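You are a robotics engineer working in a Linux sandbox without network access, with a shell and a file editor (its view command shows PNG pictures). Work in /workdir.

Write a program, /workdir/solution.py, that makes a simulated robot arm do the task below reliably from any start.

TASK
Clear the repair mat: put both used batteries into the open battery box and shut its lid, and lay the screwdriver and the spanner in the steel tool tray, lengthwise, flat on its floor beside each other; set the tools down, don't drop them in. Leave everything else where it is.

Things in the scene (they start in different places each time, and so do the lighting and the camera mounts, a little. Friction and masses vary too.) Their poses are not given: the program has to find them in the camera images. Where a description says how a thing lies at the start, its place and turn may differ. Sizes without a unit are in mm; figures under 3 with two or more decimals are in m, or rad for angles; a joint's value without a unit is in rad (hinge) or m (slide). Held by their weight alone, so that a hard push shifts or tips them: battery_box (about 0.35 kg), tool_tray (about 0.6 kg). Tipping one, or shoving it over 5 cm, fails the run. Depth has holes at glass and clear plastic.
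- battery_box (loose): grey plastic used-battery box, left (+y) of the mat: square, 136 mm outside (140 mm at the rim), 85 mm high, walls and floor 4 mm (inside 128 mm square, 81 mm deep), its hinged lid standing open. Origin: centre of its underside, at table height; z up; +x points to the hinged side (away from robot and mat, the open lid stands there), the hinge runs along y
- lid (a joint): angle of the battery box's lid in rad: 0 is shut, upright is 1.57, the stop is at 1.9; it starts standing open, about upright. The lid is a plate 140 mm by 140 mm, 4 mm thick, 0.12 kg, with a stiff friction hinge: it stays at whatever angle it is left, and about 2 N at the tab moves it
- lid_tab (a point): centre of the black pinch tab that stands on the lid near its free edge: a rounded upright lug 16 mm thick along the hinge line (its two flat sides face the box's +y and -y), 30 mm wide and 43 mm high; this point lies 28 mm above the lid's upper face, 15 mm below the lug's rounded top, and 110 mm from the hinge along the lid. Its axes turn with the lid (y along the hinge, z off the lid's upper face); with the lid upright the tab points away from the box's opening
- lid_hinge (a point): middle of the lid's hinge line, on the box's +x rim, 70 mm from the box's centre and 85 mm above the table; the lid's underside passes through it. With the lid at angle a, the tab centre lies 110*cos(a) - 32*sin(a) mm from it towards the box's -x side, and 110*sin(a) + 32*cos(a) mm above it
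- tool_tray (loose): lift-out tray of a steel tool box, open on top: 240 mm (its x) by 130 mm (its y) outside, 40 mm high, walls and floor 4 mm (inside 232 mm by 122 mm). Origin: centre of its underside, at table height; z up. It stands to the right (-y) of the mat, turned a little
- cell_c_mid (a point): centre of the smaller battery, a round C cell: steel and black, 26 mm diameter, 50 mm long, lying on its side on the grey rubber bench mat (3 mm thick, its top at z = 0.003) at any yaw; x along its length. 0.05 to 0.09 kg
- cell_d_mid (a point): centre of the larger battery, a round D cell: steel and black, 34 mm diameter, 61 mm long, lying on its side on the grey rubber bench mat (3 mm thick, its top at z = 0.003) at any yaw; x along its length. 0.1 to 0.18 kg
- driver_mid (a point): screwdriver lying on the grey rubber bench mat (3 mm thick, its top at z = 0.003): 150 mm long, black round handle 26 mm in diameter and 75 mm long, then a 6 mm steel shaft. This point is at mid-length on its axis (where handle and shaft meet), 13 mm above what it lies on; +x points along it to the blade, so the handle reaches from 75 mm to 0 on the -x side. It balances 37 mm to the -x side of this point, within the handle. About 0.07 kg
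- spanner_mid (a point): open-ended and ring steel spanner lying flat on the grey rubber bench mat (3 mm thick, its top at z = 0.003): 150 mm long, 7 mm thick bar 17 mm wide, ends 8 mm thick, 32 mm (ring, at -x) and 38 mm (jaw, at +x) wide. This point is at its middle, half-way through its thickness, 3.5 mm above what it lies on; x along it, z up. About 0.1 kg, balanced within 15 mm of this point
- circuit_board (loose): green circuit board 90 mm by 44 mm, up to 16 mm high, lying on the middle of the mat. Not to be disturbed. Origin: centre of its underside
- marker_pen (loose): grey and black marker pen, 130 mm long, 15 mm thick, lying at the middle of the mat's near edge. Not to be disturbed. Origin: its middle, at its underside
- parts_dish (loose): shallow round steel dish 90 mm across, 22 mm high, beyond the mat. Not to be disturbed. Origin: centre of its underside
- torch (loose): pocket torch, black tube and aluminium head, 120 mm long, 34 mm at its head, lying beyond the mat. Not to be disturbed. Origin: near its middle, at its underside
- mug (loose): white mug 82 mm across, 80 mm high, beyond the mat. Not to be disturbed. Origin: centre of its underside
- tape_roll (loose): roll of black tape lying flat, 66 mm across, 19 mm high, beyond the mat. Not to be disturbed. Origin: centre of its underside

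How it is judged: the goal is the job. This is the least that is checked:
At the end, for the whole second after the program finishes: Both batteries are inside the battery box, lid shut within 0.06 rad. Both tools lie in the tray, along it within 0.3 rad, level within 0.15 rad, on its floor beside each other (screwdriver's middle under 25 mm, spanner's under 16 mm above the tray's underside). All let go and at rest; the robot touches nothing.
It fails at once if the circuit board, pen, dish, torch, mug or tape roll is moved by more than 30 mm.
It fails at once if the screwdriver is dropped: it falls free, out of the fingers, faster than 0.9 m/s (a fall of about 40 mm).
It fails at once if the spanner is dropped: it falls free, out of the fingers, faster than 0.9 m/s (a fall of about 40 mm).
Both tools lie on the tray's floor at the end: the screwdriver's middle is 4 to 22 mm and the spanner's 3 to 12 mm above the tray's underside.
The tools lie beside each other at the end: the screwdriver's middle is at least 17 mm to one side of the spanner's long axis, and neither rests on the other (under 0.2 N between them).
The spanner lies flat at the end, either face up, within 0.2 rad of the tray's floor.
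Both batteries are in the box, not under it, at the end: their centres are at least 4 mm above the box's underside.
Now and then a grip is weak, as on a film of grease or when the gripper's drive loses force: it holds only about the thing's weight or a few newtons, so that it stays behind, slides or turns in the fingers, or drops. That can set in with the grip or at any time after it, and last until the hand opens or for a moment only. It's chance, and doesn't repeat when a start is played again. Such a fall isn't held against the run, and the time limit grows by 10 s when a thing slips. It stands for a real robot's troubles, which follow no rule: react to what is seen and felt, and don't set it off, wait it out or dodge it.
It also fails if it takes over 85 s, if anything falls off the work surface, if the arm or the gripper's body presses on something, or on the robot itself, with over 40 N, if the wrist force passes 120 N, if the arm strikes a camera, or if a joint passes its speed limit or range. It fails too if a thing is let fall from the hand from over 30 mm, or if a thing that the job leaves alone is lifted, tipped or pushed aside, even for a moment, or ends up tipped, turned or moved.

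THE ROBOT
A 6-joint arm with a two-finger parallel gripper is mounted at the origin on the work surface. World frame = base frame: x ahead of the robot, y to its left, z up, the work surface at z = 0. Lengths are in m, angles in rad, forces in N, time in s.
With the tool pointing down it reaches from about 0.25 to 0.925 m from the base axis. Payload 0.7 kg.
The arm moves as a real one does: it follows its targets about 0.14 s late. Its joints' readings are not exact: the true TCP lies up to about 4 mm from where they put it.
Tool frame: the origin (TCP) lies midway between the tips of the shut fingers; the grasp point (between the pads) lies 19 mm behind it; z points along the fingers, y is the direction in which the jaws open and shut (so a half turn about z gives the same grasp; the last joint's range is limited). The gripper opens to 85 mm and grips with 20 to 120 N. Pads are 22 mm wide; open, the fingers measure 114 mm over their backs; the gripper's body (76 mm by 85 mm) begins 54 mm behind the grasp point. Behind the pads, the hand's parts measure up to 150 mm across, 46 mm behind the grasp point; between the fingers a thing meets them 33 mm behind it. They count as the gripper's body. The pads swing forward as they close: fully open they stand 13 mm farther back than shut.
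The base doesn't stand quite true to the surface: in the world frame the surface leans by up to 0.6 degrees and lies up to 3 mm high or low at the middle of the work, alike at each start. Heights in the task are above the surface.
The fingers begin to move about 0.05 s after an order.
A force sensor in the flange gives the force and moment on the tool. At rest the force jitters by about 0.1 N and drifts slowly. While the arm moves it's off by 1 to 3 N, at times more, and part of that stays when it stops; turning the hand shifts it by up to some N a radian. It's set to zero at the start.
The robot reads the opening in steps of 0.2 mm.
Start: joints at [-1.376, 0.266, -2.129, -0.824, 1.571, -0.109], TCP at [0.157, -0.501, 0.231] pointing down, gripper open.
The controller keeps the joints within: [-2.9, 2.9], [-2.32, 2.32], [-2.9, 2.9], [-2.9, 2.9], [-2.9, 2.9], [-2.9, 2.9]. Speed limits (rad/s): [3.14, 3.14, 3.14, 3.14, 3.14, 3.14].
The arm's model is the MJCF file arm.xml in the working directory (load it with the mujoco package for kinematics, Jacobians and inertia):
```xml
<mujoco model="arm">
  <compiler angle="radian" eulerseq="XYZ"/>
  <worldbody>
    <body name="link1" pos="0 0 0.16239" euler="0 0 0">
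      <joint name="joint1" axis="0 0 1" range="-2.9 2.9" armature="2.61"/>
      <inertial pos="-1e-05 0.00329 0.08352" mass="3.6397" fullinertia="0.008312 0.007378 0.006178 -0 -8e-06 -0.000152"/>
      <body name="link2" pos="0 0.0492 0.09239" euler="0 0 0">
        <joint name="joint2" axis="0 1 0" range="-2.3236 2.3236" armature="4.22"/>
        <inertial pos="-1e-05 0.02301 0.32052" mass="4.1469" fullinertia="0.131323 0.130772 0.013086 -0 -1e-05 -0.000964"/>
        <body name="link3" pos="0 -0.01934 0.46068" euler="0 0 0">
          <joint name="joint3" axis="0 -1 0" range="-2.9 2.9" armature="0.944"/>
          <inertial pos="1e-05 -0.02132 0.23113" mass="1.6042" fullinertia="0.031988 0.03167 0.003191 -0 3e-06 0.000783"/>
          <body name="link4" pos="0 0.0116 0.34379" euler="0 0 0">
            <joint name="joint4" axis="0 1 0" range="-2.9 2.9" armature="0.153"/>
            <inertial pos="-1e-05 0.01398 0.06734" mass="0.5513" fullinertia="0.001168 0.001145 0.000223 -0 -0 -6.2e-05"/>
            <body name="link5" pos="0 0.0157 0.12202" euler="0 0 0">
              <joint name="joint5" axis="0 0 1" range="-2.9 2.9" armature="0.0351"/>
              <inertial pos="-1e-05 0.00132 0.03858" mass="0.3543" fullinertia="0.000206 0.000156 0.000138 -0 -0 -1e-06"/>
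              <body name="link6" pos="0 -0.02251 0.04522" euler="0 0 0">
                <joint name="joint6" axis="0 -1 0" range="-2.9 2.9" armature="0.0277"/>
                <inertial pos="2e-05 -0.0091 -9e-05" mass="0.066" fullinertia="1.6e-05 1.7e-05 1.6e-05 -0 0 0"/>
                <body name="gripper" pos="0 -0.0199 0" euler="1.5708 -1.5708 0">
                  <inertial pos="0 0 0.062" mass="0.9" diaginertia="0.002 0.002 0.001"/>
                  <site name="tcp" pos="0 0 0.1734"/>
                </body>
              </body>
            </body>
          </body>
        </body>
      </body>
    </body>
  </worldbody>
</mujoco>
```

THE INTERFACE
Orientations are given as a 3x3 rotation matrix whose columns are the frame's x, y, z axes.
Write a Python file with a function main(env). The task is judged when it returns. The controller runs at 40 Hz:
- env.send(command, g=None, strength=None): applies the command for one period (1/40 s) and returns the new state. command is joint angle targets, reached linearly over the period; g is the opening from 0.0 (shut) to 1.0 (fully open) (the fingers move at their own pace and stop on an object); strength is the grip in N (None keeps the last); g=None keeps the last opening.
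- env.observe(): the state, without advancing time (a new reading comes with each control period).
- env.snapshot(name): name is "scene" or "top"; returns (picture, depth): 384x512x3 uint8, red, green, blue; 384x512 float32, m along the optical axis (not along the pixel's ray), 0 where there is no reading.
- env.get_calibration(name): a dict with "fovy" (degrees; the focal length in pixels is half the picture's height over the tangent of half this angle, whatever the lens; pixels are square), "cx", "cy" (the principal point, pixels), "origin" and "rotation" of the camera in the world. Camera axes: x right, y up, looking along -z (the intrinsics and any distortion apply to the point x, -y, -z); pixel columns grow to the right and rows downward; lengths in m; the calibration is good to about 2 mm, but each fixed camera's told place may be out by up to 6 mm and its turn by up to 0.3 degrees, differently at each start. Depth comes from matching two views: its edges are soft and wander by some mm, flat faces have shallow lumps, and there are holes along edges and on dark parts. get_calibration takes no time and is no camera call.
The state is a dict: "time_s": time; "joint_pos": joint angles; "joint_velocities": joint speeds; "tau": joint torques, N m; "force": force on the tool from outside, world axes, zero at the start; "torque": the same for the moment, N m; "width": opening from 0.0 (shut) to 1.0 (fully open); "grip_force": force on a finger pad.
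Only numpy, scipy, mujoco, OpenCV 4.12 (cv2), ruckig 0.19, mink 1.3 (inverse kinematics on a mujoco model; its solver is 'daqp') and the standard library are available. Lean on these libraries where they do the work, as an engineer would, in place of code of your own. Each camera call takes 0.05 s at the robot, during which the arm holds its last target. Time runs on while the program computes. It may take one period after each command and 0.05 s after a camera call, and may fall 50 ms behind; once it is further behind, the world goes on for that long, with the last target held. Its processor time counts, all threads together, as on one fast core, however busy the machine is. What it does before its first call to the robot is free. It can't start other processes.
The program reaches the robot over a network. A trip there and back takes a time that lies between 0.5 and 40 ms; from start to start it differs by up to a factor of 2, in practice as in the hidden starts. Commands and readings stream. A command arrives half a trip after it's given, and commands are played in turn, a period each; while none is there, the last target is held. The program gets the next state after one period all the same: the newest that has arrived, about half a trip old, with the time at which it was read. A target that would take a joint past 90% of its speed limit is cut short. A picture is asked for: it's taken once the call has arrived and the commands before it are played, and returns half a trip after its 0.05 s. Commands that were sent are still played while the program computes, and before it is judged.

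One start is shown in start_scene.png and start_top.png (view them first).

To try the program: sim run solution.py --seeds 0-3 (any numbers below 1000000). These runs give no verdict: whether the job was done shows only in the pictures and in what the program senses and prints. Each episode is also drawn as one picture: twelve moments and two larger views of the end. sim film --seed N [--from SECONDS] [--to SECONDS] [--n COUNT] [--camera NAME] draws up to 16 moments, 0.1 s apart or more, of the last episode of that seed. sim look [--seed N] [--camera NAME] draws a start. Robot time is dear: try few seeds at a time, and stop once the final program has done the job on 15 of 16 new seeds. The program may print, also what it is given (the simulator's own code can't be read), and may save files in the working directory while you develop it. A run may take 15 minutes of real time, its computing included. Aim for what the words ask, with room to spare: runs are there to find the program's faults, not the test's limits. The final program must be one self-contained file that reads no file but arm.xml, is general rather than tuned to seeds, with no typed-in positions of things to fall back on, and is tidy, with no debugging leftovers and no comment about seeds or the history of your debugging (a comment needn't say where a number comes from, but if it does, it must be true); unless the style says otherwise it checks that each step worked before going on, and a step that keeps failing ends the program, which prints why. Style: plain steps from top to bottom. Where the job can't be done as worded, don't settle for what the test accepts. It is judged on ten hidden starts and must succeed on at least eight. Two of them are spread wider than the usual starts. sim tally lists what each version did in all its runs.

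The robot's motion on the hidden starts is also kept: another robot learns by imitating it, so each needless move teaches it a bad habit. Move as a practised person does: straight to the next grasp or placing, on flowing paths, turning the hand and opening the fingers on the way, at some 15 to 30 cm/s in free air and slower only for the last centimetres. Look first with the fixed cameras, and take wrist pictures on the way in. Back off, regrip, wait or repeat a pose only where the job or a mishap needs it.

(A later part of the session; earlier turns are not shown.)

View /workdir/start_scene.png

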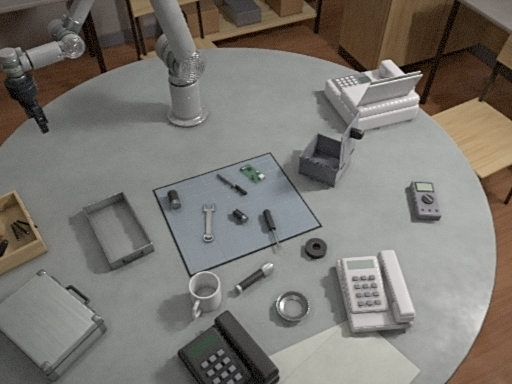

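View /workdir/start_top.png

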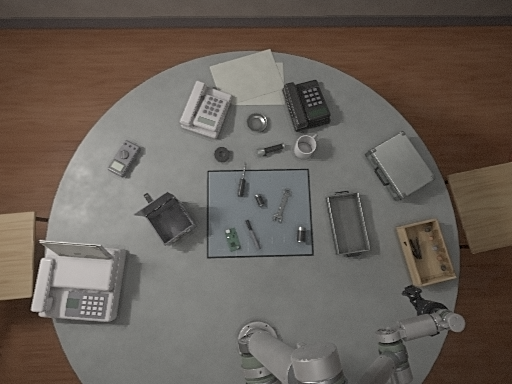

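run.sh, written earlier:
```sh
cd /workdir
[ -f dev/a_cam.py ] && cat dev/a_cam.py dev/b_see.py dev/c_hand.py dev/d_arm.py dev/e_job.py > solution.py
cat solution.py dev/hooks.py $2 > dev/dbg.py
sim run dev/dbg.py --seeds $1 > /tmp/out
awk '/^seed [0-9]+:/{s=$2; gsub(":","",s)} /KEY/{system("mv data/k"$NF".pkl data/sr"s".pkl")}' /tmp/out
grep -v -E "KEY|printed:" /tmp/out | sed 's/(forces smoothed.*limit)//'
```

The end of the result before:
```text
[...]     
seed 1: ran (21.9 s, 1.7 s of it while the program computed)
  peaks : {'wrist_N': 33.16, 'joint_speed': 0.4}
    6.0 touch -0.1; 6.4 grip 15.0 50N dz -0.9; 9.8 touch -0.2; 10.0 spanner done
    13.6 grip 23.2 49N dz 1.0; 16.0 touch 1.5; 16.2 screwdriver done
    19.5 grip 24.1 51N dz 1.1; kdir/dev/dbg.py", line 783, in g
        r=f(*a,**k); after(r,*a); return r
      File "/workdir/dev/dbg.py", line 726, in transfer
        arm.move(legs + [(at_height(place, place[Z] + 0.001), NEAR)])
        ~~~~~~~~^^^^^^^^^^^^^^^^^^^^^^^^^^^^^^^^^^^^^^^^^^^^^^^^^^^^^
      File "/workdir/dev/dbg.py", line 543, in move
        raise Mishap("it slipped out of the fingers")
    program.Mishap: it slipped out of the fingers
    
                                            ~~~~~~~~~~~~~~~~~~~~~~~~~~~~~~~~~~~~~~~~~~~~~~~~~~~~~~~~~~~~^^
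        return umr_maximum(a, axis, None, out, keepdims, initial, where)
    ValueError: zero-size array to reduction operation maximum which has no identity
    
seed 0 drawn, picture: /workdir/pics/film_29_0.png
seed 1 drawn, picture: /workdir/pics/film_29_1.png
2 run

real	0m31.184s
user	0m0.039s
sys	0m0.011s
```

```bash
cd /workdir; cat > dev/log.py <<'E'
import pickle,sys,numpy as np
L=pickle.load(open('data/sr%s.pkl'%sys.argv[1],'rb'))['log']; a,b=map(float,sys.argv[2:4]); k=int(sys.argv[4]) if len(sys.argv)>4 else 1
print('t | cmd xyz yaw roll | tcp xyz | F | w grip')
for r in L[(L[:,0]>=a)&(L[:,0]<=b)][::k]: print('%.2f | %.0f %.0f %.1f %.2f %.2f | %.1f %.1f %.1f | %.1f %.1f %.1f | %.1f %.1f'%(r[0],*r[1:4]*1000,*r[4:6],*r[7:10]*1000,*r[10:13],r[16]*1000,r[17]))
E
python dev/log.py 0 22.9 25; python dev/log.py 1 19.2 25 3; python dev/log.py 0 6.25 7 2; python dev/log.py 1 15.8 16.5 2; sim film --seed 0 --from 22.5 --to 24 --n 6;  sim film --seed 1 --from 20.5 --to 21.9 --n 6
```

View /workdir/pics/film_29_0.png

View /workdir/pics/film_29_1.png

```text
t | cmd xyz yaw roll | tcp xyz | F | w grip
t | cmd xyz yaw roll | tcp xyz | F | w grip
19.22 | 592 113 7.0 -0.61 0.00 | 592.0 110.9 9.6 | 1.7 2.1 -0.0 | 44.0 0.0
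19.29 | 592 113 7.0 -0.61 0.00 | 592.0 111.6 8.2 | 2.0 2.3 -0.5 | 38.1 0.0
19.37 | 592 113 7.0 -0.61 0.00 | 592.1 112.2 7.9 | 1.9 2.0 -0.0 | 27.1 0.0
19.44 | 592 113 7.0 -0.61 0.00 | 592.4 112.4 8.1 | -1.1 0.4 5.2 | 24.1 50.5
19.52 | 592 113 7.1 -0.61 0.00 | 592.4 112.4 8.1 | -1.1 -0.0 5.2 | 24.1 50.5
19.59 | 592 113 8.2 -0.61 0.00 | 592.4 112.4 8.1 | 0.8 1.6 1.4 | 24.1 50.1
19.67 | 592 113 12.1 -0.61 0.00 | 592.4 112.4 8.1 | 1.6 2.1 -0.4 | 25.5 7.8
19.74 | 592 113 20.8 -0.61 0.00 | 592.3 112.6 8.0 | 2.1 1.8 0.4 | 25.7 4.2
19.82 | 592 113 35.2 -0.61 -0.00 | 591.2 112.7 9.7 | 2.1 1.9 -1.7 | 25.7 4.1
19.89 | 592 113 54.0 -0.61 -0.00 | 591.4 112.8 18.1 | 1.6 3.1 -0.9 | 25.5 0.0
19.97 | 591 116 74.0 -0.61 -0.01 | 592.2 113.0 32.4 | 2.0 2.4 -0.6 | 14.3 0.0
20.04 | 589 119 89.2 -0.60 -0.01 | 591.6 114.0 50.0 | 0.9 2.8 -0.4 | 2.3 0.0
20.12 | 588 120 96.9 -0.60 -0.01 | 590.1 116.1 68.2 | 0.5 2.9 0.2 | 0.0 0.0
t | cmd xyz yaw roll | tcp xyz | F | w grip
6.25 | 633 82 2.1 0.09 0.00 | 632.3 82.2 6.4 | -7.5 -3.8 -0.1 | 35.1 0.0
6.30 | 633 82 1.4 0.09 0.00 | 632.1 82.2 4.7 | -7.4 -3.9 0.0 | 35.1 0.0
6.35 | 633 82 0.7 0.09 0.00 | 632.1 82.3 3.6 | -7.0 -3.6 0.4 | 35.1 0.0
6.40 | 633 82 0.0 0.09 0.00 | 632.0 82.3 2.6 | -7.0 -3.8 -0.0 | 35.1 0.0
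6.45 | 633 82 7.5 0.09 0.00 | 632.1 82.3 2.0 | -20.4 -5.0 18.5 | 35.1 9.3
6.50 | 633 82 7.5 0.09 0.00 | 632.1 82.3 2.0 | -23.8 -5.8 20.9 | 35.1 10.4
6.55 | 633 82 4.5 0.09 0.00 | 632.2 82.4 2.1 | -15.9 -5.4 8.6 | 35.1 4.7
6.60 | 633 82 4.5 0.09 0.00 | 632.2 82.4 2.3 | -6.8 -3.8 0.7 | 35.1 0.0
6.65 | 633 82 4.5 0.09 0.00 | 632.3 82.4 2.5 | -7.5 -3.2 12.7 | 30.4 6.3
6.70 | 633 82 4.5 0.09 0.00 | 632.7 82.5 3.0 | -6.8 -2.3 10.9 | 23.2 5.6
6.75 | 633 82 4.5 0.09 0.00 | 632.9 82.5 3.3 | -12.1 -2.7 21.6 | 15.9 31.8
6.80 | 633 82 4.5 0.09 0.00 | 633.0 82.5 3.5 | -8.2 -3.4 10.0 | 15.0 52.3
6.85 | 633 82 4.5 0.09 0.00 | 633.0 82.5 3.5 | -8.0 -3.5 9.7 | 15.0 52.2
6.90 | 633 82 4.7 0.09 0.00 | 633.0 82.5 3.5 | -8.3 -3.6 9.8 | 15.0 52.2
6.95 | 633 82 5.7 0.09 0.00 | 633.0 82.5 3.5 | -8.2 -3.3 9.7 | 15.0 52.2
7.00 | 633 82 7.8 0.09 0.00 | 633.0 82.5 3.5 | -8.2 -3.2 9.6 | 15.0 52.2
t | cmd xyz yaw roll | tcp xyz | F | w grip
15.82 | 460 -391 10.4 -0.05 0.00 | 461.9 -388.5 21.5 | 1.4 4.7 -1.6 | 23.2 48.5
15.87 | 460 -391 9.3 -0.05 0.00 | 461.3 -388.9 17.1 | 1.2 4.1 -0.7 | 23.2 48.5
15.92 | 460 -391 8.5 -0.05 0.00 | 460.9 -389.3 13.6 | 2.0 5.0 -1.0 | 23.2 48.5
15.97 | 460 -391 7.8 -0.05 0.00 | 460.5 -389.7 11.3 | 1.4 4.5 -0.4 | 23.2 48.5
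16.02 | 460 -391 7.1 -0.05 0.00 | 460.3 -390.1 9.9 | 1.5 4.5 -0.4 | 23.2 48.5
16.07 | 460 -391 11.5 -0.05 0.00 | 460.6 -390.8 9.5 | -0.1 5.7 5.9 | 23.2 49.3
16.12 | 460 -391 11.5 -0.05 0.00 | 460.9 -391.4 9.5 | 0.5 5.7 7.0 | 23.2 49.3
16.17 | 460 -391 11.5 -0.05 0.00 | 460.8 -391.6 9.5 | 1.9 4.5 1.2 | 29.0 0.0
16.22 | 460 -391 11.5 -0.05 0.00 | 460.5 -391.4 9.2 | 1.4 4.4 0.6 | 33.7 0.0
16.27 | 460 -391 11.7 -0.05 0.00 | 460.1 -391.1 8.8 | 1.4 5.2 0.2 | 33.9 0.0
16.32 | 460 -391 13.0 -0.05 0.00 | 459.8 -390.9 8.6 | 1.7 5.1 0.0 | 33.9 0.0
16.37 | 460 -391 16.7 -0.05 0.00 | 459.8 -390.9 9.0 | 1.5 4.6 -0.1 | 33.9 0.0
16.42 | 460 -391 23.7 -0.05 0.00 | 459.8 -391.0 10.0 | 1.5 4.7 -0.4 | 33.9 0.0
16.47 | 460 -391 34.0 -0.05 0.00 | 459.8 -391.1 12.3 | 1.4 4.8 -1.6 | 33.9 0.0
picture: /workdir/pics/part_0_0.png
picture: /workdir/pics/part_1_1.png
```

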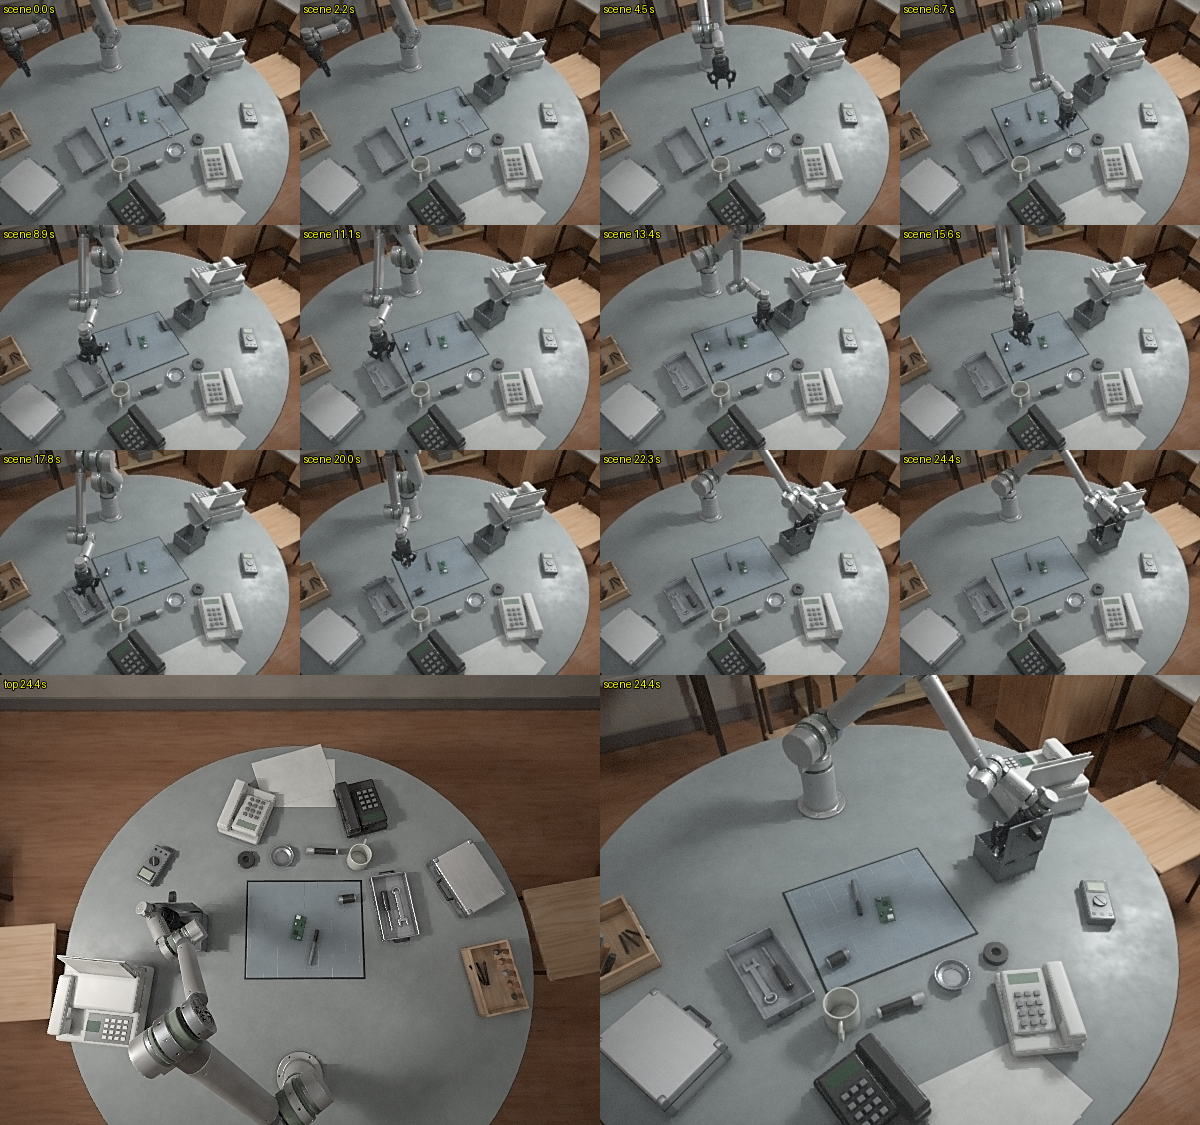

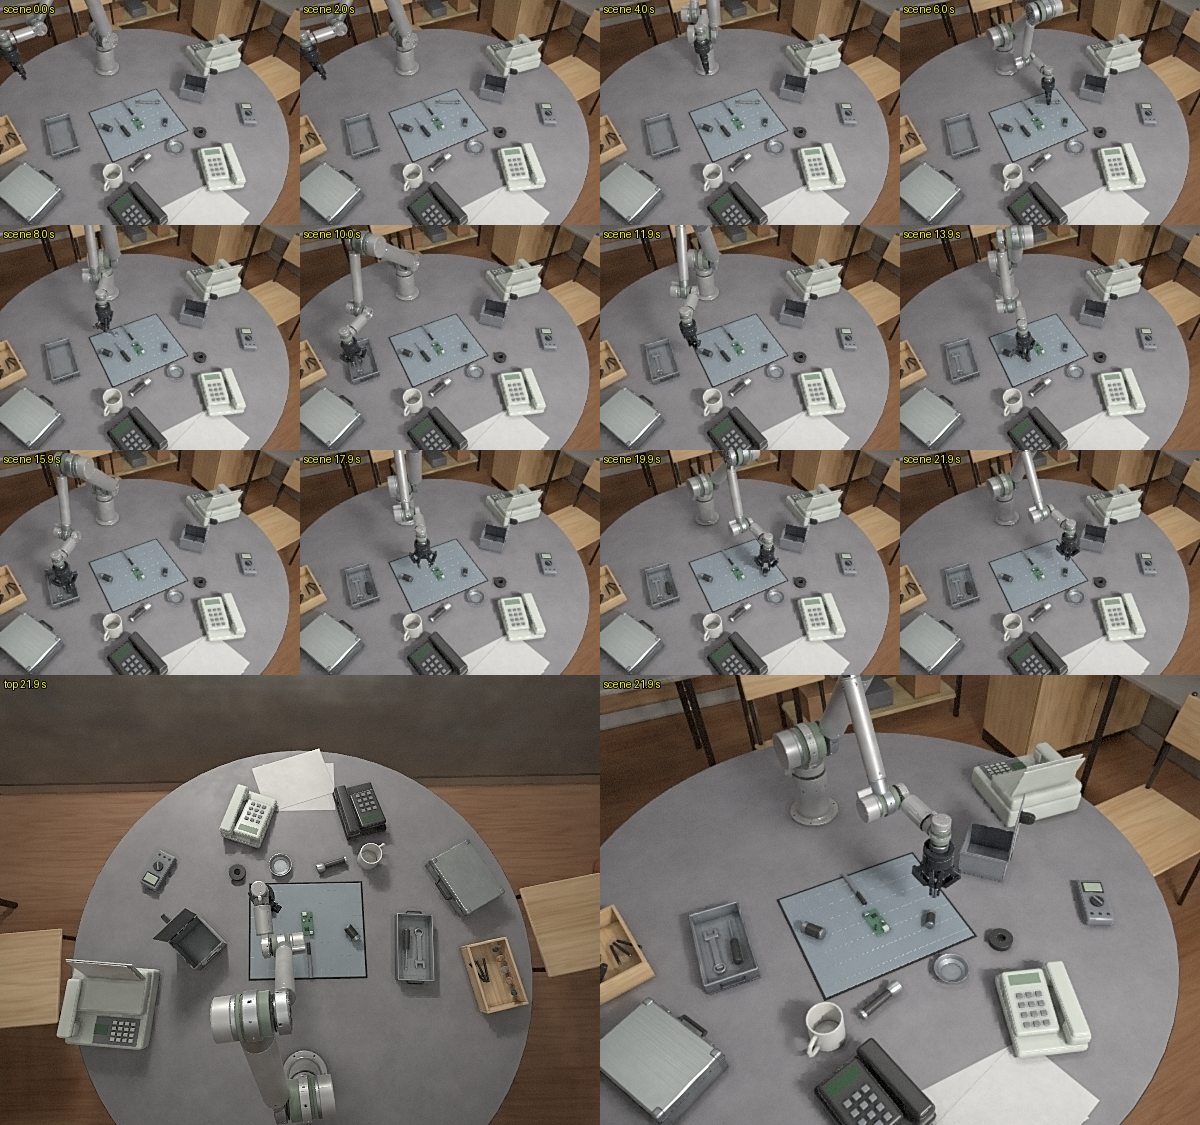

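```bash
cd /workdir; python - <<'E'
import re
s=open('dev/b_see.py').read()
a=s.index('    def match(self'); b=s.index('    def lid_angle')
s=s[:a]+'''    def match(self, name, low, high, step, yaws, z):
        """Scores of a thing's poses over a rectangle of the table: the places, the best yaw and score at each."""
        shape = SHAPES[name]
        n = int(shape.radius / step)
        grid = lattice(*[a + step * np.arange(-n, (b - a) / step + n + 1) for a, b in zip(low, high)])
        height = np.minimum(on_map(self.relief, grid) - self.floor(grid), shape.parts[0][3] + 0.008)
        edge = self.edges(grid, z, step)
        if name not in CONTAINERS:
            ground = self.open_ground(grid)
            height, edge = height * ground, edge * ground
        maps = np.float32(np.dstack([height, height ** 2, edge.real, edge.imag]))
        scores = np.array([cv2.matchTemplate(maps, t, cv2.TM_CCORR) for t in shape.turned(yaws, step)])
        return grid[n:-n, n:-n].reshape(-1, 2), yaws[scores.argmax(0).ravel()], scores.max(0).ravel()

    def locate(self, name, low, high):
        """Search a rectangle of the table for a thing, coarsely and then finely: its pose and score."""
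        shape, container = SHAPES[name], name in CONTAINERS
        count = int(shape.period * shape.radius / 0.013) + 3
        places, yaws, scores = self.match(name, low, high, 0.006 if container else 0.004,
                                          np.arange(count) * shape.period / count, shape.outline_z + MAT_TOP)
        for other in set(self.poses) - {name, *CONTAINERS}:
            if not container:
                scores[SHAPES[other].distance(to_frame(self.poses[other], places)) < 0.001] = -9
        found, best = [], scores.max()
        while len(found) < 3 and scores.max() > best - 0.1:
            k = scores.argmax()
            z = shape.outline_z + (0 if container else self.floor(places[k]))
            fine = self.match(name, places[k] - 0.007, places[k] + 0.007, 0.0015 if container else 0.001,
                              yaws[k] + np.linspace(-0.8, 0.8, 13) * shape.period / count, z)
            xy, yaw, score = [values[fine[2].argmax()] for values in fine]
            found.append((np.r_[xy, yaw], score))
            scores[np.linalg.norm(places - places[k], axis=1) < 0.03] = -np.inf
        return max(found, key=lambda match: match[1])

    def find(self, name, low, high):
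        """Record a thing's pose if it is seen within a rectangle of the table."""
        pose, score = self.locate(name, low, high)
        if score > LEAST_SCORE[name]:
            self.poses[name] = pose
        return score > LEAST_SCORE[name]

    def find_near(self, name, xy, radius):
        """Find a known thing again, keeping its yaw as close to the old one as its symmetry allows."""
        yaw, seen = self.poses[name][2], self.find(name, xy - radius, xy + radius)
        self.poses[name][2] = yaw + wrap(self.poses[name][2] - yaw, SHAPES[name].period)
        return seen

'''+s[b:s.index('    def survey')]+'''    def survey(self):
        """Find the tray right of the mat, the box left of it, the six things on it and the clutter round it."""
        (x0, y0), (x1, y1) = self.mat_low, self.mat_high
        beside = {"tray": ((x0 - 0.17, y0 - 0.38), (x1 + 0.05, y0)), "box": ((x0 - 0.17, y1), (x1 + 0.05, y1 + 0.38))}
        for name in SHAPES:
            seen = self.find(name, *beside.get(name, (self.mat_low - 0.03, self.mat_high + 0.03)))
            if not seen and name not in ("pen", "board"):
                raise Failure(f"the {name} was not found")
        self.poses["box"] = max((self.poses["box"] + [0, 0, k * np.pi / 2] for k in range(-2, 2)),
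                                key=lambda box: self.lid_angle(box)[1])
        self.lid = self.lid_angle(self.poses["box"])[0]
        p = self.cloud[(self.cloud[:, 2] > 0.013) & (self.cloud[:, 2] < 0.15)]
        p = p[(self.floor(p[:, :2]) == 0) & ~self.inside("tray", p[:, :2], 0.02) & ~self.inside("box", p[:, :2], 0.03)]
        for name in TOOLS + CELLS:
            p = p[SHAPES[name].distance(to_frame(self.poses[name], p[:, :2])) > 0.015]
        self.clutter = p
        self.clutter_map = blur(to_map(p), 2)
'''
a=s.index('SHAPES = {'); b=s.index('class Scene')
s=s[:a]+'''SHAPES = {
    "tray": Shape([(-0.12, 0.12, 0.065, 0.05)], TRAY_RIM, np.pi, 0.4, cutouts=[(-0.116, 0.116, 0.061)], margin=0.02),
    "box": Shape([(-0.07, 0.07, 0.07, 0.085)], BOX_RIM, np.pi / 2, 0.4, cutouts=[(-0.064, 0.064, 0.064)], margin=0.02),
    "D cell": Shape([(-0.0305, 0.0305, 0.017, 0.034)], 0.017, np.pi, 2, rounded=True),
    "screwdriver": Shape([(-0.075, 0, 0.013, 0.026), (0, 0.075, 0.003, 0.016)], 0.013, 2 * np.pi, 1, rounded=True),
    "C cell": Shape([(-0.025, 0.025, 0.013, 0.026)], 0.013, np.pi, 2, rounded=True),
    "pen": Shape([(-0.065, 0.065, 0.0075, 0.015)], 0.0075, np.pi, 1, rounded=True),
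    "spanner": Shape([(-0.075, 0.06, 0.0085, 0.007), (-0.071, -0.047, 0.012, 0.008), (-0.066, -0.052, 0.016, 0.008),
                      (0.045, 0.075, 0.019, 0.008)], 0.005, 2 * np.pi, 0.3,
                     cutouts=[(-0.068, -0.052, 0.007), (0.058, 0.08, 0.009)]),
    "board": Shape([(-0.045, 0.045, 0.022, 0.008)], 0.002, np.pi, 0.3),
}
LEAST_SCORE = {"tray": 0.4, "box": 0.3, "D cell": 1.9, "screwdriver": 1.15, "C cell": 1.8, "pen": 1.0,
               "spanner": 0.4, "board": 0.5}
MAP_STEP, MAP_CORNER, MAP_SIZE = 0.002, np.array([-0.1, -0.9]), (600, 900)


def to_map(points, weights=None):
    """A map of the table that sums the points, or their weights, in each of its squares."""
    index = np.rint((points[:, :2] - MAP_CORNER) / MAP_STEP).astype(int)
    squares = np.ravel_multi_index(index.T, MAP_SIZE, mode="clip")
    return np.bincount(squares, weights, np.prod(MAP_SIZE)).reshape(MAP_SIZE)


def on_map(table_map, xy):
    return sample(table_map, (xy - MAP_CORNER)[..., ::-1] / MAP_STEP)


'''+s[b:]
a=s.index('        i, j = np.rint((p[:, :2] - [MAP_X'); b=s.index('    def inside')
s=s[:a]+'''        self.relief = blur(to_map(p, p[:, 2]), 1) / (blur(to_map(p), 1) + 1e-3)

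'''+s[b:]
s=s.replace('''    def edges(self''','''    def open_ground(self, xy):
        """Where a thing can lie: off the clutter and the containers' walls."""
        ground = on_map(self.clutter_map, xy) < 0.05
        for name in CONTAINERS:
            ground &= self.inside(name, xy, -0.007) | ~self.inside(name, xy, 0.004)
        return ground

    def edges(self''')
s=s.replace('{"tray", "box"} & set(self.poses)','set(CONTAINERS) & set(self.poses)')
s=s.replace('''        self.poses = {}
''','''        self.poses, self.lid = {}, None
        self.clutter, self.clutter_map = np.zeros((0, 3)), np.zeros(MAP_SIZE, np.float32)
''')
s=s.replace('period, rounded=False, cutouts=(), margin=0.010, relief_weight=1.0','period, relief_weight, rounded=False, cutouts=(), margin=0.010')
s=s.replace('''    def points(self, pose''','''    def distance(self, xy):
        """Signed distance from points in the thing's frame to its footprint."""
        return np.min([block_distance(xy, [(start + end) / 2, 0], [(end - start) / 2, half])
                       for start, end, half, _ in self.parts], axis=0)

    def points(self, pose''')
open('dev/b_see.py','w').write(s)
s=open('dev/a_cam.py').read()
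s=s.replace('from scipy import ndimage\n','').replace(', minimize','').replace('from scipy.spatial import cKDTree\n','')
s=s.replace('MAT_TOP, FLOOR =','TOOLS, CELLS, CONTAINERS = ("spanner", "screwdriver"), ("C cell", "D cell"), ("tray", "box")\nMAT_TOP, FLOOR =')
open('dev/a_cam.py','w').write(s)

s=open('dev/d_arm.py').read()
s=s.replace('''FAST, NEAR, CREEP = 0.28, 0.11, 0.014             # m/s: free air, last centimetres, feeling for contact''','''FAST, NEAR = 0.28, 0.10                           # m/s: in free air, over the last centimetres
WARY, CREEP = 0.035, 0.014                        # m/s: where a contact may come, where one is sought''')
s=s.replace("self.gripping, self.held_width = False, None\n        rot","self.gripping, self.held_width, self.grip_faltered = False, None, False\n        rot")
s=s.replace(''', 0, self.width()]
''',''', 0, self.width()]
        self.way_out = self.hand                  # the raised pose through which the hand leaves its place
''')
s=s[:s.index('        for hand in path:')]+'''        for hand in path:
            step = hand - self.hand
            self.send(hand)
            self.check_grip(step)
            if until and until():
                return True
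            lead = hand[:3] - self.tcp()
            if np.linalg.norm(self.jolt()) > 18 and self.jolt() @ lead < 0 and lead[Z] < 0.5 * np.linalg.norm(lead) > 0.002:
                self.ease_off()
                raise Mishap("the hand ran into something")
        return False

    def check_grip(self, step):
        if self.held_width:
            self.grip_faltered |= self.state["grip_force"] < GRIP_STRENGTH / 2
            self.grip_faltered |= abs(self.width() - self.held_width) > 0.001
            if self.width() < 0.6 * self.held_width:
                self.gripping, self.held_width = False, None
                if self.hand[Z] > BOX_RIM:
                    for share in np.linspace(0.8, 0, 5):
                        self.send(np.r_[self.hand[:2] + share * step[:2], self.hand[Z:]])
                raise Mishap("it slipped out of the fingers")

    def ease_off(self):
        """Stop where the hand really is, and take the load off what it has met."""
        self.send(np.r_[self.tcp() + [0, 0, 0.002], self.hand[YAW:]])

    def lower(self, legs, hand):
        """Flow through legs until something is felt from below, as is expected at the pose hand.

        Returns how far above that pose it was, or None if nothing was felt.
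        """
        def felt():
            off = self.tcp() - hand[:3]
            return np.linalg.norm(off) < 0.06 and self.jolt()[Z] > (3.5 if off[Z] < 0.005 else 10)

        return self.tcp()[Z] - hand[Z] if self.move(legs, until=felt) else None

    def grip(self, thickness):
        self.gripping, self.grip_faltered = True, False
        self.hold(0.15)
        for _ in range(15):
            before = self.width()
            self.hold(0.05)
            if before - self.width() < 0.0005:
                break
        if not thickness - 0.007 < self.width() < thickness + 0.004:
            self.gripping = False
            raise Mishap(f"the fingers closed to {self.width() * 1000:.0f} mm")
        self.held_width = self.width()

    def release(self):
        self.gripping, self.held_width = False, None
        self.hold(0.125)
'''
s=s.replace("if np.linalg.norm(self.jolt()) > 18 and self.jolt() @ lead < 0 and lead[Z] < 0.5 * np.linalg.norm(lead) > 0.002:","if step[Z] < 0.5 * np.linalg.norm(step[:3]) - 1e-5 and self.jolt() @ lead < -15 * np.linalg.norm(lead):")
open('dev/d_arm.py','w').write(s)
E
cat > dev/e_job.py <<'E'


# ---------------------------------------------------------------- planning

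# Where along a thing to grip it, how thick it is there, and the fingertips' height over what it lies on.
GRASPS = {"spanner": (0.0, 0.017, 0.0025), "screwdriver": (-0.037, 0.026, 0.003),
          "C cell": (0.0, 0.026, 0.003), "D cell": (0.0, 0.034, 0.005)}
PARTNER = dict(zip(TOOLS + CELLS, TOOLS[::-1] + CELLS[::-1]))
LET_GO = 0.007                                    # how far the fingers open to let go
AMPLE = 0.004                                     # room that allows a brisk approach
CRUISE = 0.105                                    # carrying height


def obstacles(scene, name, xy):
    """Points near xy on everything but the named thing."""
    points = [from_frame(scene.poses["tray"], wall_points(TRAY_HALF, [0.015, 0.03, TRAY_RIM])),
              from_frame(scene.poses["box"], box_points(scene.lid)), scene.clutter]
    for other in set(scene.poses) - {name, *CONTAINERS}:
        points.append(SHAPES[other].points(scene.poses[other], scene.floor(scene.poses[other][:2])))
    points = np.concatenate(points)
    return points[np.linalg.norm(points[:, :2] - xy, axis=1) < 0.12]


def plan_grasp(scene, name):
    """The best balanced grasp that leaves the fingers room: the hand pose, and that room."""
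    pose, (balance, thickness, tip_height) = scene.poses[name], GRASPS[name]
    centre = from_frame(pose, [balance, 0])
    points, z = obstacles(scene, name, centre), scene.floor(centre) + tip_height
    shifts = (0, 0.007, -0.007, 0.014, -0.014) + ((0.025, -0.025) if name in TOOLS else ())
    gaps = np.array([(9, 9), (6, 6), (4, 9), (9, 4), (4, 4), (2, 7), (7, 2), (2, 2)]) / 1000
    options = []
    for raised, shift, (left, right) in product((0,) if name == "spanner" else (0, 0.006), shifts, gaps):
        hand = np.r_[from_frame(pose, [balance + shift, (left - right) / 2, z + raised]), pose[2], 0,
                     thickness + left + right]
        room = min(clearance(hand, points), left, right)
        merit = min(room, 0.006) - 0.12 * abs(shift) - 0.5 * raised
        options.append((merit, hand, room))
        if merit > 0.005:
            break
    return max(options, key=lambda option: option[0])[1:]


def tray_ways(scene, name, in_hand):
    """Ways to lay a tool along the free side of the tray, the far side first: (entry, place, room) each."""
    tray, other, (balance, thickness, _) = scene.poses["tray"], scene.poses[PARTNER[name]], GRASPS[name]
    taken = other if scene.inside("tray", other[:2]) else scene.mat
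    aside = -np.copysign(0.0355 - thickness / 2, to_frame(tray, taken[:2])[1])
    along = -from_frame(in_hand, [balance / 3, 0])[0]
    ways = []
    for turn in (0, np.pi):
        place = np.r_[from_frame(tray, [along * np.cos(turn), aside, FLOOR + in_hand[3]]), tray[2] + turn, 0,
                      thickness + LET_GO]
        ways.append((at_height(place, TRAY_RIM + 0.035), place, clearance(place, obstacles(scene, name, place[:2]))))
    return ways


def box_ways(scene, name, in_hand):
    """Ways to lay a cell on a free part of the box's floor: (entry, place, room) each.

    The hand only fits in with its jaws along a diagonal.  It leans to put the first cell towards a
    corner on the hinged side, which leaves the middle free for the second.
    """
    box, other, opening = scene.poses["box"], scene.poses[PARTNER[name]], GRASPS[name][1] + LET_GO
    second, overhang = scene.inside("box", other[:2]), LID_LENGTH * max(np.cos(scene.lid), 0)
    taken = SHAPES[PARTNER[name]].points(other, FLOOR - GRASPS[PARTNER[name]][1] / 2)
    corner, middle = (0.5, 0.032, 0.032, 0.015), (0, -0.004, 0.002, -0.005)
    ways = []
    for (roll, x, y, entry_x), side, turn in product([corner, middle] if second else [corner], (1, -1), (0, np.pi)):
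        z = FLOOR + max(in_hand[3], 0.002 + (opening / 2 + 0.008) * np.sin(roll))
        attitude = [box[2] - side * np.pi / 4 + turn, side * roll * np.cos(turn), opening]
        entry = np.r_[from_frame(box, [entry_x - 0.7 * overhang, side * 0.005, BOX_RIM + 0.025]), attitude]
        place = np.r_[from_frame(box, [x, side * y, z]), attitude]
        apart = SHAPES[name].distance(to_frame(held_pose(place, in_hand), taken[:, :2])).min()
        ways.append((entry, place, min(clearance(place, taken), apart, AMPLE)))
    return [way for way in ways if way[2] > max(room for *_, room in ways) - 0.0005]


def hold_of(hand, pose, floor):
    """How a thing sits in the hand: its x, y and yaw from the hand's, and the TCP's height over its underside."""
    return np.r_[to_frame(hand[[X, Y, YAW]], pose[:2])[0], 0, pose[2] - hand[YAW], hand[Z] - floor]


def held_pose(hand, in_hand):
    return np.r_[from_frame(hand[[X, Y, YAW]], in_hand[:2]), hand[YAW] + in_hand[2]]


def wrist_turns(hand, period):
    """The pose changes by whole periods of yaw that keep the last joint well within its range."""
    free = np.arctan2(hand[Y], hand[X]) - hand[YAW]
    return [np.eye(6)[YAW] * turn for turn in period * np.arange(-5, 6) if abs(free - turn) < 2.55]


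def plan_place(scene, name, start, in_hand):
    """The way to put a held thing away that turns the hand least."""
    ways = (tray_ways if name in TOOLS else box_ways)(scene, name, in_hand)
    return min(((entry + turn, place + turn, room) for entry, place, room in ways
                for turn in wrist_turns(place, 2 * np.pi)), key=lambda way: abs(way[1][YAW] - start[YAW]))


def route(scene, start, goal):
    """Legs of an arch from one raised hand pose to another, bent round the open lid where needed."""
    box = scene.poses["box"]
    points = from_frame(box, box_points(scene.lid))
    points = points[points[:, 2] >= BOX_RIM]
    wanted = min(0.02, clearance(start, points) - 0.003, clearance(goal, points) - 0.003)
    bends = [from_frame(box, [x, -0.12]) for x in (-0.02, -0.05, -0.09, -0.14)]
    share = (1 - np.cos(np.linspace(0, np.pi, 25))) / 2
    options = []
    for bend in [(start[:2] + goal[:2]) / 2] + bends:
        track = np.array([start[:2], bend, goal[:2]])
        run = np.r_[0, np.cumsum(np.linalg.norm(np.diff(track, axis=0), axis=1) + 1e-6)]
        poses = start + np.outer(share, goal - start)
        poses[:, :2] = np.transpose([np.interp(share * run[-1], run, axis) for axis in track.T])
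        higher = max(start[Z], goal[Z])
        top = min(higher + 0.2 * run[-1], np.clip(higher + 0.01, CRUISE, CRUISE + 0.015))
        rise = np.minimum(np.minimum(share, 1 - share) * max(run[-1] / 0.08, 2), 1)
        poses[:, Z] += np.maximum(top - poses[:, Z], 0) * np.sqrt(rise * (2 - rise))
        close = poses[np.linalg.norm(poses[:, :2] - box[:2], axis=1) < 0.25]
        options.append((min((clearance(pose, points) for pose in close), default=1), poses))
        if options[-1][0] >= wanted:
            break
    return [(pose, FAST) for pose in max(options, key=lambda option: option[0])[1]]


def tool_lies_well(scene, name):
    """Whether a tool lies along the tray, clear of the other tool or leaving room for it."""
    pose, other, tray = scene.poses[name], scene.poses[PARTNER[name]], scene.poses["tray"]
    points = SHAPES[name].points(pose, FLOOR)[:, :2]
    if not scene.inside("tray", points).all() or abs(wrap(pose[2] - tray[2], np.pi)) > 0.2:
        return False
    if not scene.inside("tray", other[:2]):
        return np.abs(to_frame(tray, points)[:, 1]).min() > 0.002
    aside = to_frame(scene.poses["spanner"], scene.poses["screwdriver"][:2])[1]
    return abs(aside) > 0.022 and SHAPES[PARTNER[name]].distance(to_frame(other, points)).min() > -0.004


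# ---------------------------------------------------------------- steps

def pick(arm, scene, name):
    """Go to a thing and grip it.  Returns how it sits in the hand."""
    (_, thickness, tip_height), pose = GRASPS[name], scene.poses[name]
    grasp, room = plan_grasp(scene, name)
    floor = scene.floor(from_frame(pose, [GRASPS[name][0], 0]))

    def turning(hand):
        place = plan_place(scene, name, hand, hold_of(hand, pose, floor))[1]
        return (hand[YAW] - arm.hand[YAW]) ** 2 + (place[YAW] - hand[YAW]) ** 2

    grasp = min((grasp + turn for turn in wrist_turns(grasp, np.pi)), key=turning)
    tallest = obstacles(scene, name, grasp[:2])[:, 2].max(initial=0)
    over = at_height(grasp, np.clip(tallest + 0.025, 0.07, 0.11))
    legs, speed = route(scene, arm.way_out, over), NEAR if room >= AMPLE else WARY
    legs.append((at_height(grasp, 0.04 if room >= AMPLE else 0.05), FAST))
    arm.way_out = over
    if name == "spanner":                         # so flat that the fingertips must feel for the surface
        touch = at_height(grasp, floor - setback(grasp[OPENING]))
        legs += [(at_height(touch, touch[Z] + 0.0035), speed), (at_height(touch, touch[Z] - 0.012), CREEP)]
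        error = arm.lower(legs, touch)
        if error is None or error > 0.0055:
            arm.ease_off()
            raise Mishap("the fingertips did not find the surface")
        arm.origin = arm.origin + [0, 0, error]
        arm.send(at_height(grasp, grasp[Z] + tip_height))     # overshoot, to break the joints' friction
        arm.hold(0.075)
        arm.send(grasp)
    else:
        blocked = arm.lower(legs + [(grasp, speed)], grasp)
        if blocked is not None:
            arm.ease_off()
            if blocked > 0.006:
                raise Mishap("a finger landed on something")
        arm.hold(0.05)
    arm.grip(thickness)
    return hold_of(at_height(grasp, arm.tcp()[Z]), pose, floor)


def set_down(arm, scene, name, in_hand):
    """Carry the held thing to its container, lower it to the floor and let go."""
    entry, place, room = plan_place(scene, name, arm.hand, in_hand)
    legs = [(arm.hand + 0.2 * (arm.way_out - arm.hand), NEAR)] + route(scene, arm.way_out, entry)
    legs.append((entry + 0.55 * (place - entry), 0.18))
    arm.way_out = entry

    def descent(speed):
        if name in CELLS:
            return [(place, speed)]
        return [(at_height(place, place[Z] + 0.004), speed), (at_height(place, place[Z] - 0.012), CREEP)]

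    early = arm.lower(legs + descent(NEAR if room >= AMPLE else WARY), place)
    if early is not None:
        arm.ease_off()
        if early > 0.015:
            raise Mishap("it met something above the floor")
    elif name in TOOLS:
        raise Mishap("the tray's floor was not felt")
    else:
        arm.hold(0.1)
    arm.release()
    scene.poses[name] = held_pose(place, in_hand)
    if name in TOOLS and (arm.grip_faltered or early > 0.004):
        raise Mishap("it may have shifted in the fingers")


def look_again(arm, scene, name):
    """After a mishap, raise the hand clear of the view and find everything anew."""
    spot = arm.tcp()[:2]
    if arm.hand[Z] > arm.way_out[Z] or np.linalg.norm(arm.way_out[:2] - arm.hand[:2]) > 0.07:
        arm.way_out = at_height(arm.hand, max(arm.hand[Z], CRUISE))
    bearing = np.clip(np.arctan2(spot[1], spot[0]), -0.3, 0.2)
    lookout = np.r_[0.3 * np.cos(bearing), 0.3 * np.sin(bearing), 0.15,
                    np.clip(arm.hand[YAW], bearing - 2.5, bearing + 2.5), 0, arm.hand[OPENING]]
    for view in (at_height(arm.way_out, 0.15), lookout):
        arm.move(route(scene, arm.way_out, view))
        arm.way_out = view
        arm.hold(0.15)
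        scene.look()
        for other in scene.poses:
            if other != name:
                scene.find_near(other, scene.poses[other][:2], 0.04)
        if arm.held_width or scene.find_near(name, spot, 0.3):
            return
    if name in CELLS and scene.inside("box", spot, 0.03):
        scene.poses[name] = scene.poses["box"].copy()
        return
    raise Failure(f"the {name} is nowhere to be seen")


def put_away(arm, scene, name):
    for _ in range(5):
        try:
            if not arm.held_width:
                in_hand = pick(arm, scene, name)
            return set_down(arm, scene, name, in_hand)
        except Mishap as mishap:
            print(f"{name}: {mishap}")
        look_again(arm, scene, name)
        if tool_lies_well(scene, name) if name in TOOLS else scene.inside("box", scene.poses[name][:2]):
            return
    raise Failure(f"the {name} could not be put away")


def push_lid(arm, scene):
    """Push the lid over with a fingertip on each side of the tab.  Returns whether it was felt to meet the rim."""
    box = scene.poses["box"]
    square = np.r_[box[:2], 0, box[2], 0, 0.042]
    attitude = min((square + turn for turn in wrist_turns(square, np.pi)),
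                   key=lambda hand: abs(hand[YAW] - arm.hand[YAW]))[YAW:]

    def pushing(angle):
        return np.r_[from_frame(box, on_lid(angle, [0.12, 0, WALL]) + [0.011, 0, -setback(square[OPENING])]), attitude]

    behind, shut = pushing(scene.lid + 0.18), pushing(0)
    over = box_points(scene.lid)[:, 2].max() + 0.025
    front = np.r_[arm.way_out[:2], over, attitude]
    legs = [(arm.way_out, 0.2), (front, FAST), (at_height((front + behind) / 2, over + 0.012), FAST),
            (at_height(behind, over), FAST), (behind, 0.18)]
    legs += [(pushing(angle), 0.13) for angle in np.linspace(scene.lid + 0.1, 0.04, 20)]
    gap = arm.lower(legs + [(at_height(shut, shut[Z] - 0.01), CREEP)], shut)
    arm.ease_off()
    arm.way_out = at_height(arm.hand, arm.hand[Z] + 0.07)
    arm.move([(arm.way_out, FAST)])
    return gap is not None and gap < 0.004


def main(env):
    scene = Scene(env)
    scene.survey()
    arm = Arm(env, scene)
    todo = list(TOOLS + CELLS)
    while todo:
        name = next((n for n in todo if plan_grasp(scene, n)[1] >= AMPLE), todo[0])
        put_away(arm, scene, name)
        todo.remove(name)
    push_lid(arm, scene)
E
sed -i 's/^import cv2/from itertools import product\n\nimport cv2/' dev/a_cam.py
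sed -i "s/'transfer'/'put_away'/; s/'touch %.1f'%((r-h\[2\])\*1000)/'touch',r and round(r*1000,1)/" dev/hooks.py
cat > dev/t3.py <<'E'
import sys,time,glob; sys.path.insert(0,'dev')
exec(open('solution.py').read()); from fake import Env
np.set_printoptions(precision=2,suppress=True,linewidth=200)
S={};f=Scene.locate
def g(s,n,*a):
    r=f(s,n,*a); S.setdefault(n,[]).append(r[1]); return r
Scene.locate=g; rows=[]
def tile(sc,n,c):
    sh=SHAPES[n]; r=sh.radius*.95; a=np.linspace(-r,r,90); z=sh.outline_z+(0 if n in('tray','box') else .003)
    G=from_frame(sc.poses[n],lattice(a,a,[z])[:,:,0]); im=np.uint8(np.clip(sample(c.colour,c.project(G))[...,::-1]*1.3,0,255)).copy()
    for s,e,h,_ in sh.parts:
        for x in (s,e):
            for y in (-h,h): im[round((x+r)/2/r*89),round((y+r)/2/r*89)]=(0,0,255)
    return im[:,15:75]
for s in range(24):
    t=time.process_time(); sc=Scene(Env(s)); sc.survey(); t1=time.process_time(); G=[plan_grasp(sc,n) for n in GRASPS]
    print(s,'%.2f %.3f'%(t1-t,time.process_time()-t1),sc.poses['box'],round(sc.lid,2),np.array([x[1]*1000 for x in G]),np.array([1000*(to_frame(sc.poses[n],x[0][:2])[0]-GRASPS[n][0]) for n,x in zip(GRASPS,G)]))
    rows.append(np.hstack([tile(sc,n,sc.cameras[0]) for n in SHAPES]))
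for n in S: print(n,min(S[n]),max(S[n]))
cv2.imwrite('pics/a.png',np.hstack([np.vstack(rows[k:k+6]) for k in range(0,24,6)]))
E
cat dev/a_cam.py dev/b_see.py dev/c_hand.py dev/d_arm.py dev/e_job.py > solution.py; OMP_NUM_THREADS=1 python dev/t3.py
cat > dev/peek.py <<'E'
def _peek(r,arm,sc,n):
    if n in CELLS and sc.inside('box',sc.poses[PARTNER[n]][:2]):
        sc.look(); b=sc.poses['box']; p,s=sc.locate(PARTNER[n],b[:2]-.07,b[:2]+.07)
        print('PEEK',np.round(to_frame(b,p[:2])*1000),round(s,2),np.round(to_frame(b,sc.poses[PARTNER[n]][:2])*1000),end='; ')
_wrap(globals(),'pick',_peek)
E
bash dev/run.sh 4-6 dev/peek.py
```

View /workdir/pics/a.png

```text
0 1.55 0.009 [0.46 0.34 0.26] 1.58 [9. 9. 9. 9.] [0. 0. 0. 0.]
1 1.53 0.008 [0.46 0.38 0.79] 1.52 [9. 9. 9. 9.] [0. 0. 0. 0.]
2 1.51 0.009 [0.51 0.34 0.3 ] 1.54 [9. 9. 9. 9.] [0. 0. 0. 0.]
3 1.55 0.009 [0.38 0.32 0.58] 1.49 [9. 9. 9. 9.] [ 0. -0.  0.  0.]
4 1.56 0.010 [0.38 0.39 0.3 ] 1.56 [9. 9. 9. 9.] [ 0. -0.  0.  0.]
5 1.53 0.009 [0.44 0.39 0.41] 1.38 [9. 9. 9. 9.] [0. 0. 0. 0.]
6 1.52 0.009 [0.36 0.36 0.46] 1.34 [9. 9. 9. 9.] [0. 0. 0. 0.]
7 1.56 0.009 [0.44 0.33 0.46] 1.5 [9. 9. 9. 9.] [ 0. -0.  0.  0.]
8 1.56 0.009 [0.39 0.31 0.67] 1.49 [9. 9. 9. 9.] [0. 0. 0. 0.]
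9 1.56 0.009 [0.48 0.34 0.67] 1.42 [9. 9. 9. 9.] [0. 0. 0. 0.]
10 1.55 0.009 [0.46 0.42 0.33] 1.43 [9. 9. 9. 9.] [0. 0. 0. 0.]
11 1.59 0.009 [0.37 0.4  0.26] 1.48 [9. 9. 9. 9.] [ 0. -0.  0.  0.]
12 1.55 0.010 [0.32 0.29 0.34] 1.62 [9. 9. 9. 9.] [0. 0. 0. 0.]
13 1.50 0.009 [0.49 0.36 0.39] 1.61 [9. 9. 9. 9.] [ 0. -0.  0.  0.]
14 1.52 0.009 [0.44 0.41 0.74] 1.56 [9. 9. 9. 9.] [0. 0. 0. 0.]
15 1.54 0.009 [0.45 0.3  0.28] 1.57 [9. 9. 9. 9.] [0. 0. 0. 0.]
16 1.51 0.008 [0.46 0.4  0.45] 1.56 [9. 9. 9. 9.] [ 0. -0.  0.  0.]
17 1.51 0.009 [0.42 0.31 0.46] 1.56 [9. 9. 9. 9.] [ 0. -0.  0.  0.]
18 1.60 0.009 [0.34 0.35 0.3 ] 1.4 [9. 9. 9. 9.] [0. 0. 0. 0.]
19 1.54 0.009 [0.45 0.36 0.29] 1.38 [9.   9.   6.15 9.  ] [ 0. -0.  0.  0.]
20 1.54 0.017 [0.35 0.34 0.54] 1.47 [9. 9. 9. 9.] [25. -0.  0.  0.]
21 1.56 0.009 [0.52 0.3  0.31] 1.61 [9. 9. 9. 9.] [0. 0. 0. 0.]
22 1.54 0.009 [0.4  0.37 0.61] 1.53 [9. 9. 9. 9.] [0. 0. 0. 0.]
23 1.62 0.009 [0.52 0.34 0.31] 1.46 [9. 9. 9. 9.] [ 0. -0.  0.  0.]
tray 0.600571 0.94220185
box 0.477201 0.66716003
D cell 2.2072995 2.4727142
screwdriver 1.3612576 1.5710244
C cell 2.2295551 2.499477
pen 1.2419274 1.4681023
spanner 0.51222223 0.7782589
board 0.6921178 0.85337853
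seed 4: ran (36.32 s, 2.28 s of it while the program computed)
  peaks : {'wrist_N': 32.17, 'joint_speed': 0.79}
    5.5 touch -0.4; 5.9 grip 15.0 49N dz -1.3; 9.5 touch -0.8; 9.7 spanner done
    12.3 touch None; 12.6 grip 22.9 50N dz 1.1; 15.5 touch -0.4; 15.6 screwdriver done
    18.3 touch None; 18.7 grip 24.1 50N dz 0.9; 21.9 touch None; 22.1 C cell done
    24.6 touch None; 25.0 grip 32.3 51N dz 1.0; PEEK [-48.  84.] 0.96 [ 32. -32.]; 29.1 touch None; 29.4 D cell done
    33.3 touch 1.1; tray moved [0. 0.] box moved [-2.  2.] lid 1.56 -> 0.04
    screwdriver in tray [-13. -25.] yaw 0.01 score 1.42 off [0.9 1.9]
    spanner in tray [ 2. 24.] yaw 0.04 score 0.69 off [-0.8  3.3]
seed 5: ran (41.92 s, 3.47 s of it while the program computed)
  peaks : {'wrist_N': 23.29, 'joint_speed': 0.56}
    5.8 touch 1.3; 6.3 grip 15.0 51N dz -1.8; 9.8 touch -0.6; 10.0 spanner done
    12.8 touch None; 13.1 grip 22.9 50N dz 1.0; screwdriver: it slipped out of the fingers
    17.1 touch None; 17.5 grip 22.9 50N dz 1.2; 20.5 touch -0.3; 20.6 screwdriver done
    22.9 touch None; 23.2 grip 24.1 51N dz 0.9; 26.7 touch None; 26.9 C cell done
    29.9 touch None; 30.3 grip 32.3 51N dz 0.9; PEEK [32. 33.] 1.69 [32. 32.]; 34.8 touch None; 35.0 D cell done
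    38.9 touch 0.7; tray moved [1. 1.] box moved [ 17. -26.] lid 1.38 -> 0.05
    screwdriver in tray [ 10. -22.] yaw 0.03 score 1.38 off [ 1.7 -1.2]
    spanner in tray [-2. 26.] yaw -0.02 score 0.58 off [-0.1 -0.3]
seed 6: ran (35.43 s, 2.31 s of it while the program computed)
  peaks : {'wrist_N': 25.75, 'joint_speed': 0.65}
    6.0 touch -0.4; 6.4 grip 15.0 51N dz -1.6; 10.1 touch -1.0; 10.2 spanner done
    12.7 touch None; 13.1 grip 22.9 50N dz 0.9; 15.8 touch -0.2; 15.9 screwdriver done
    18.2 touch None; 18.6 grip 24.1 50N dz 1.3; 21.8 touch None; 22.0 C cell done
    24.1 touch None; 24.5 grip 32.3 50N dz 1.0; PEEK [32. 37.] 1.74 [32. 32.]; 28.5 touch None; 28.7 D cell done
    32.4 touch 1.6; tray moved [0. 0.] box moved [ 3. -2.] lid 1.34 -> 0.05
    screwdriver in tray [ 11. -25.] yaw 0.00 score 1.51 off [1.5 2.2]
    spanner in tray [-6. 23.] yaw -0.01 score 0.64 off [6.3 2.8]
seed 4 drawn, picture: /workdir/pics/film_32_4.png
seed 5 drawn, picture: /workdir/pics/film_32_5.png
seed 6 drawn, picture: /workdir/pics/film_32_6.png
3 run
```

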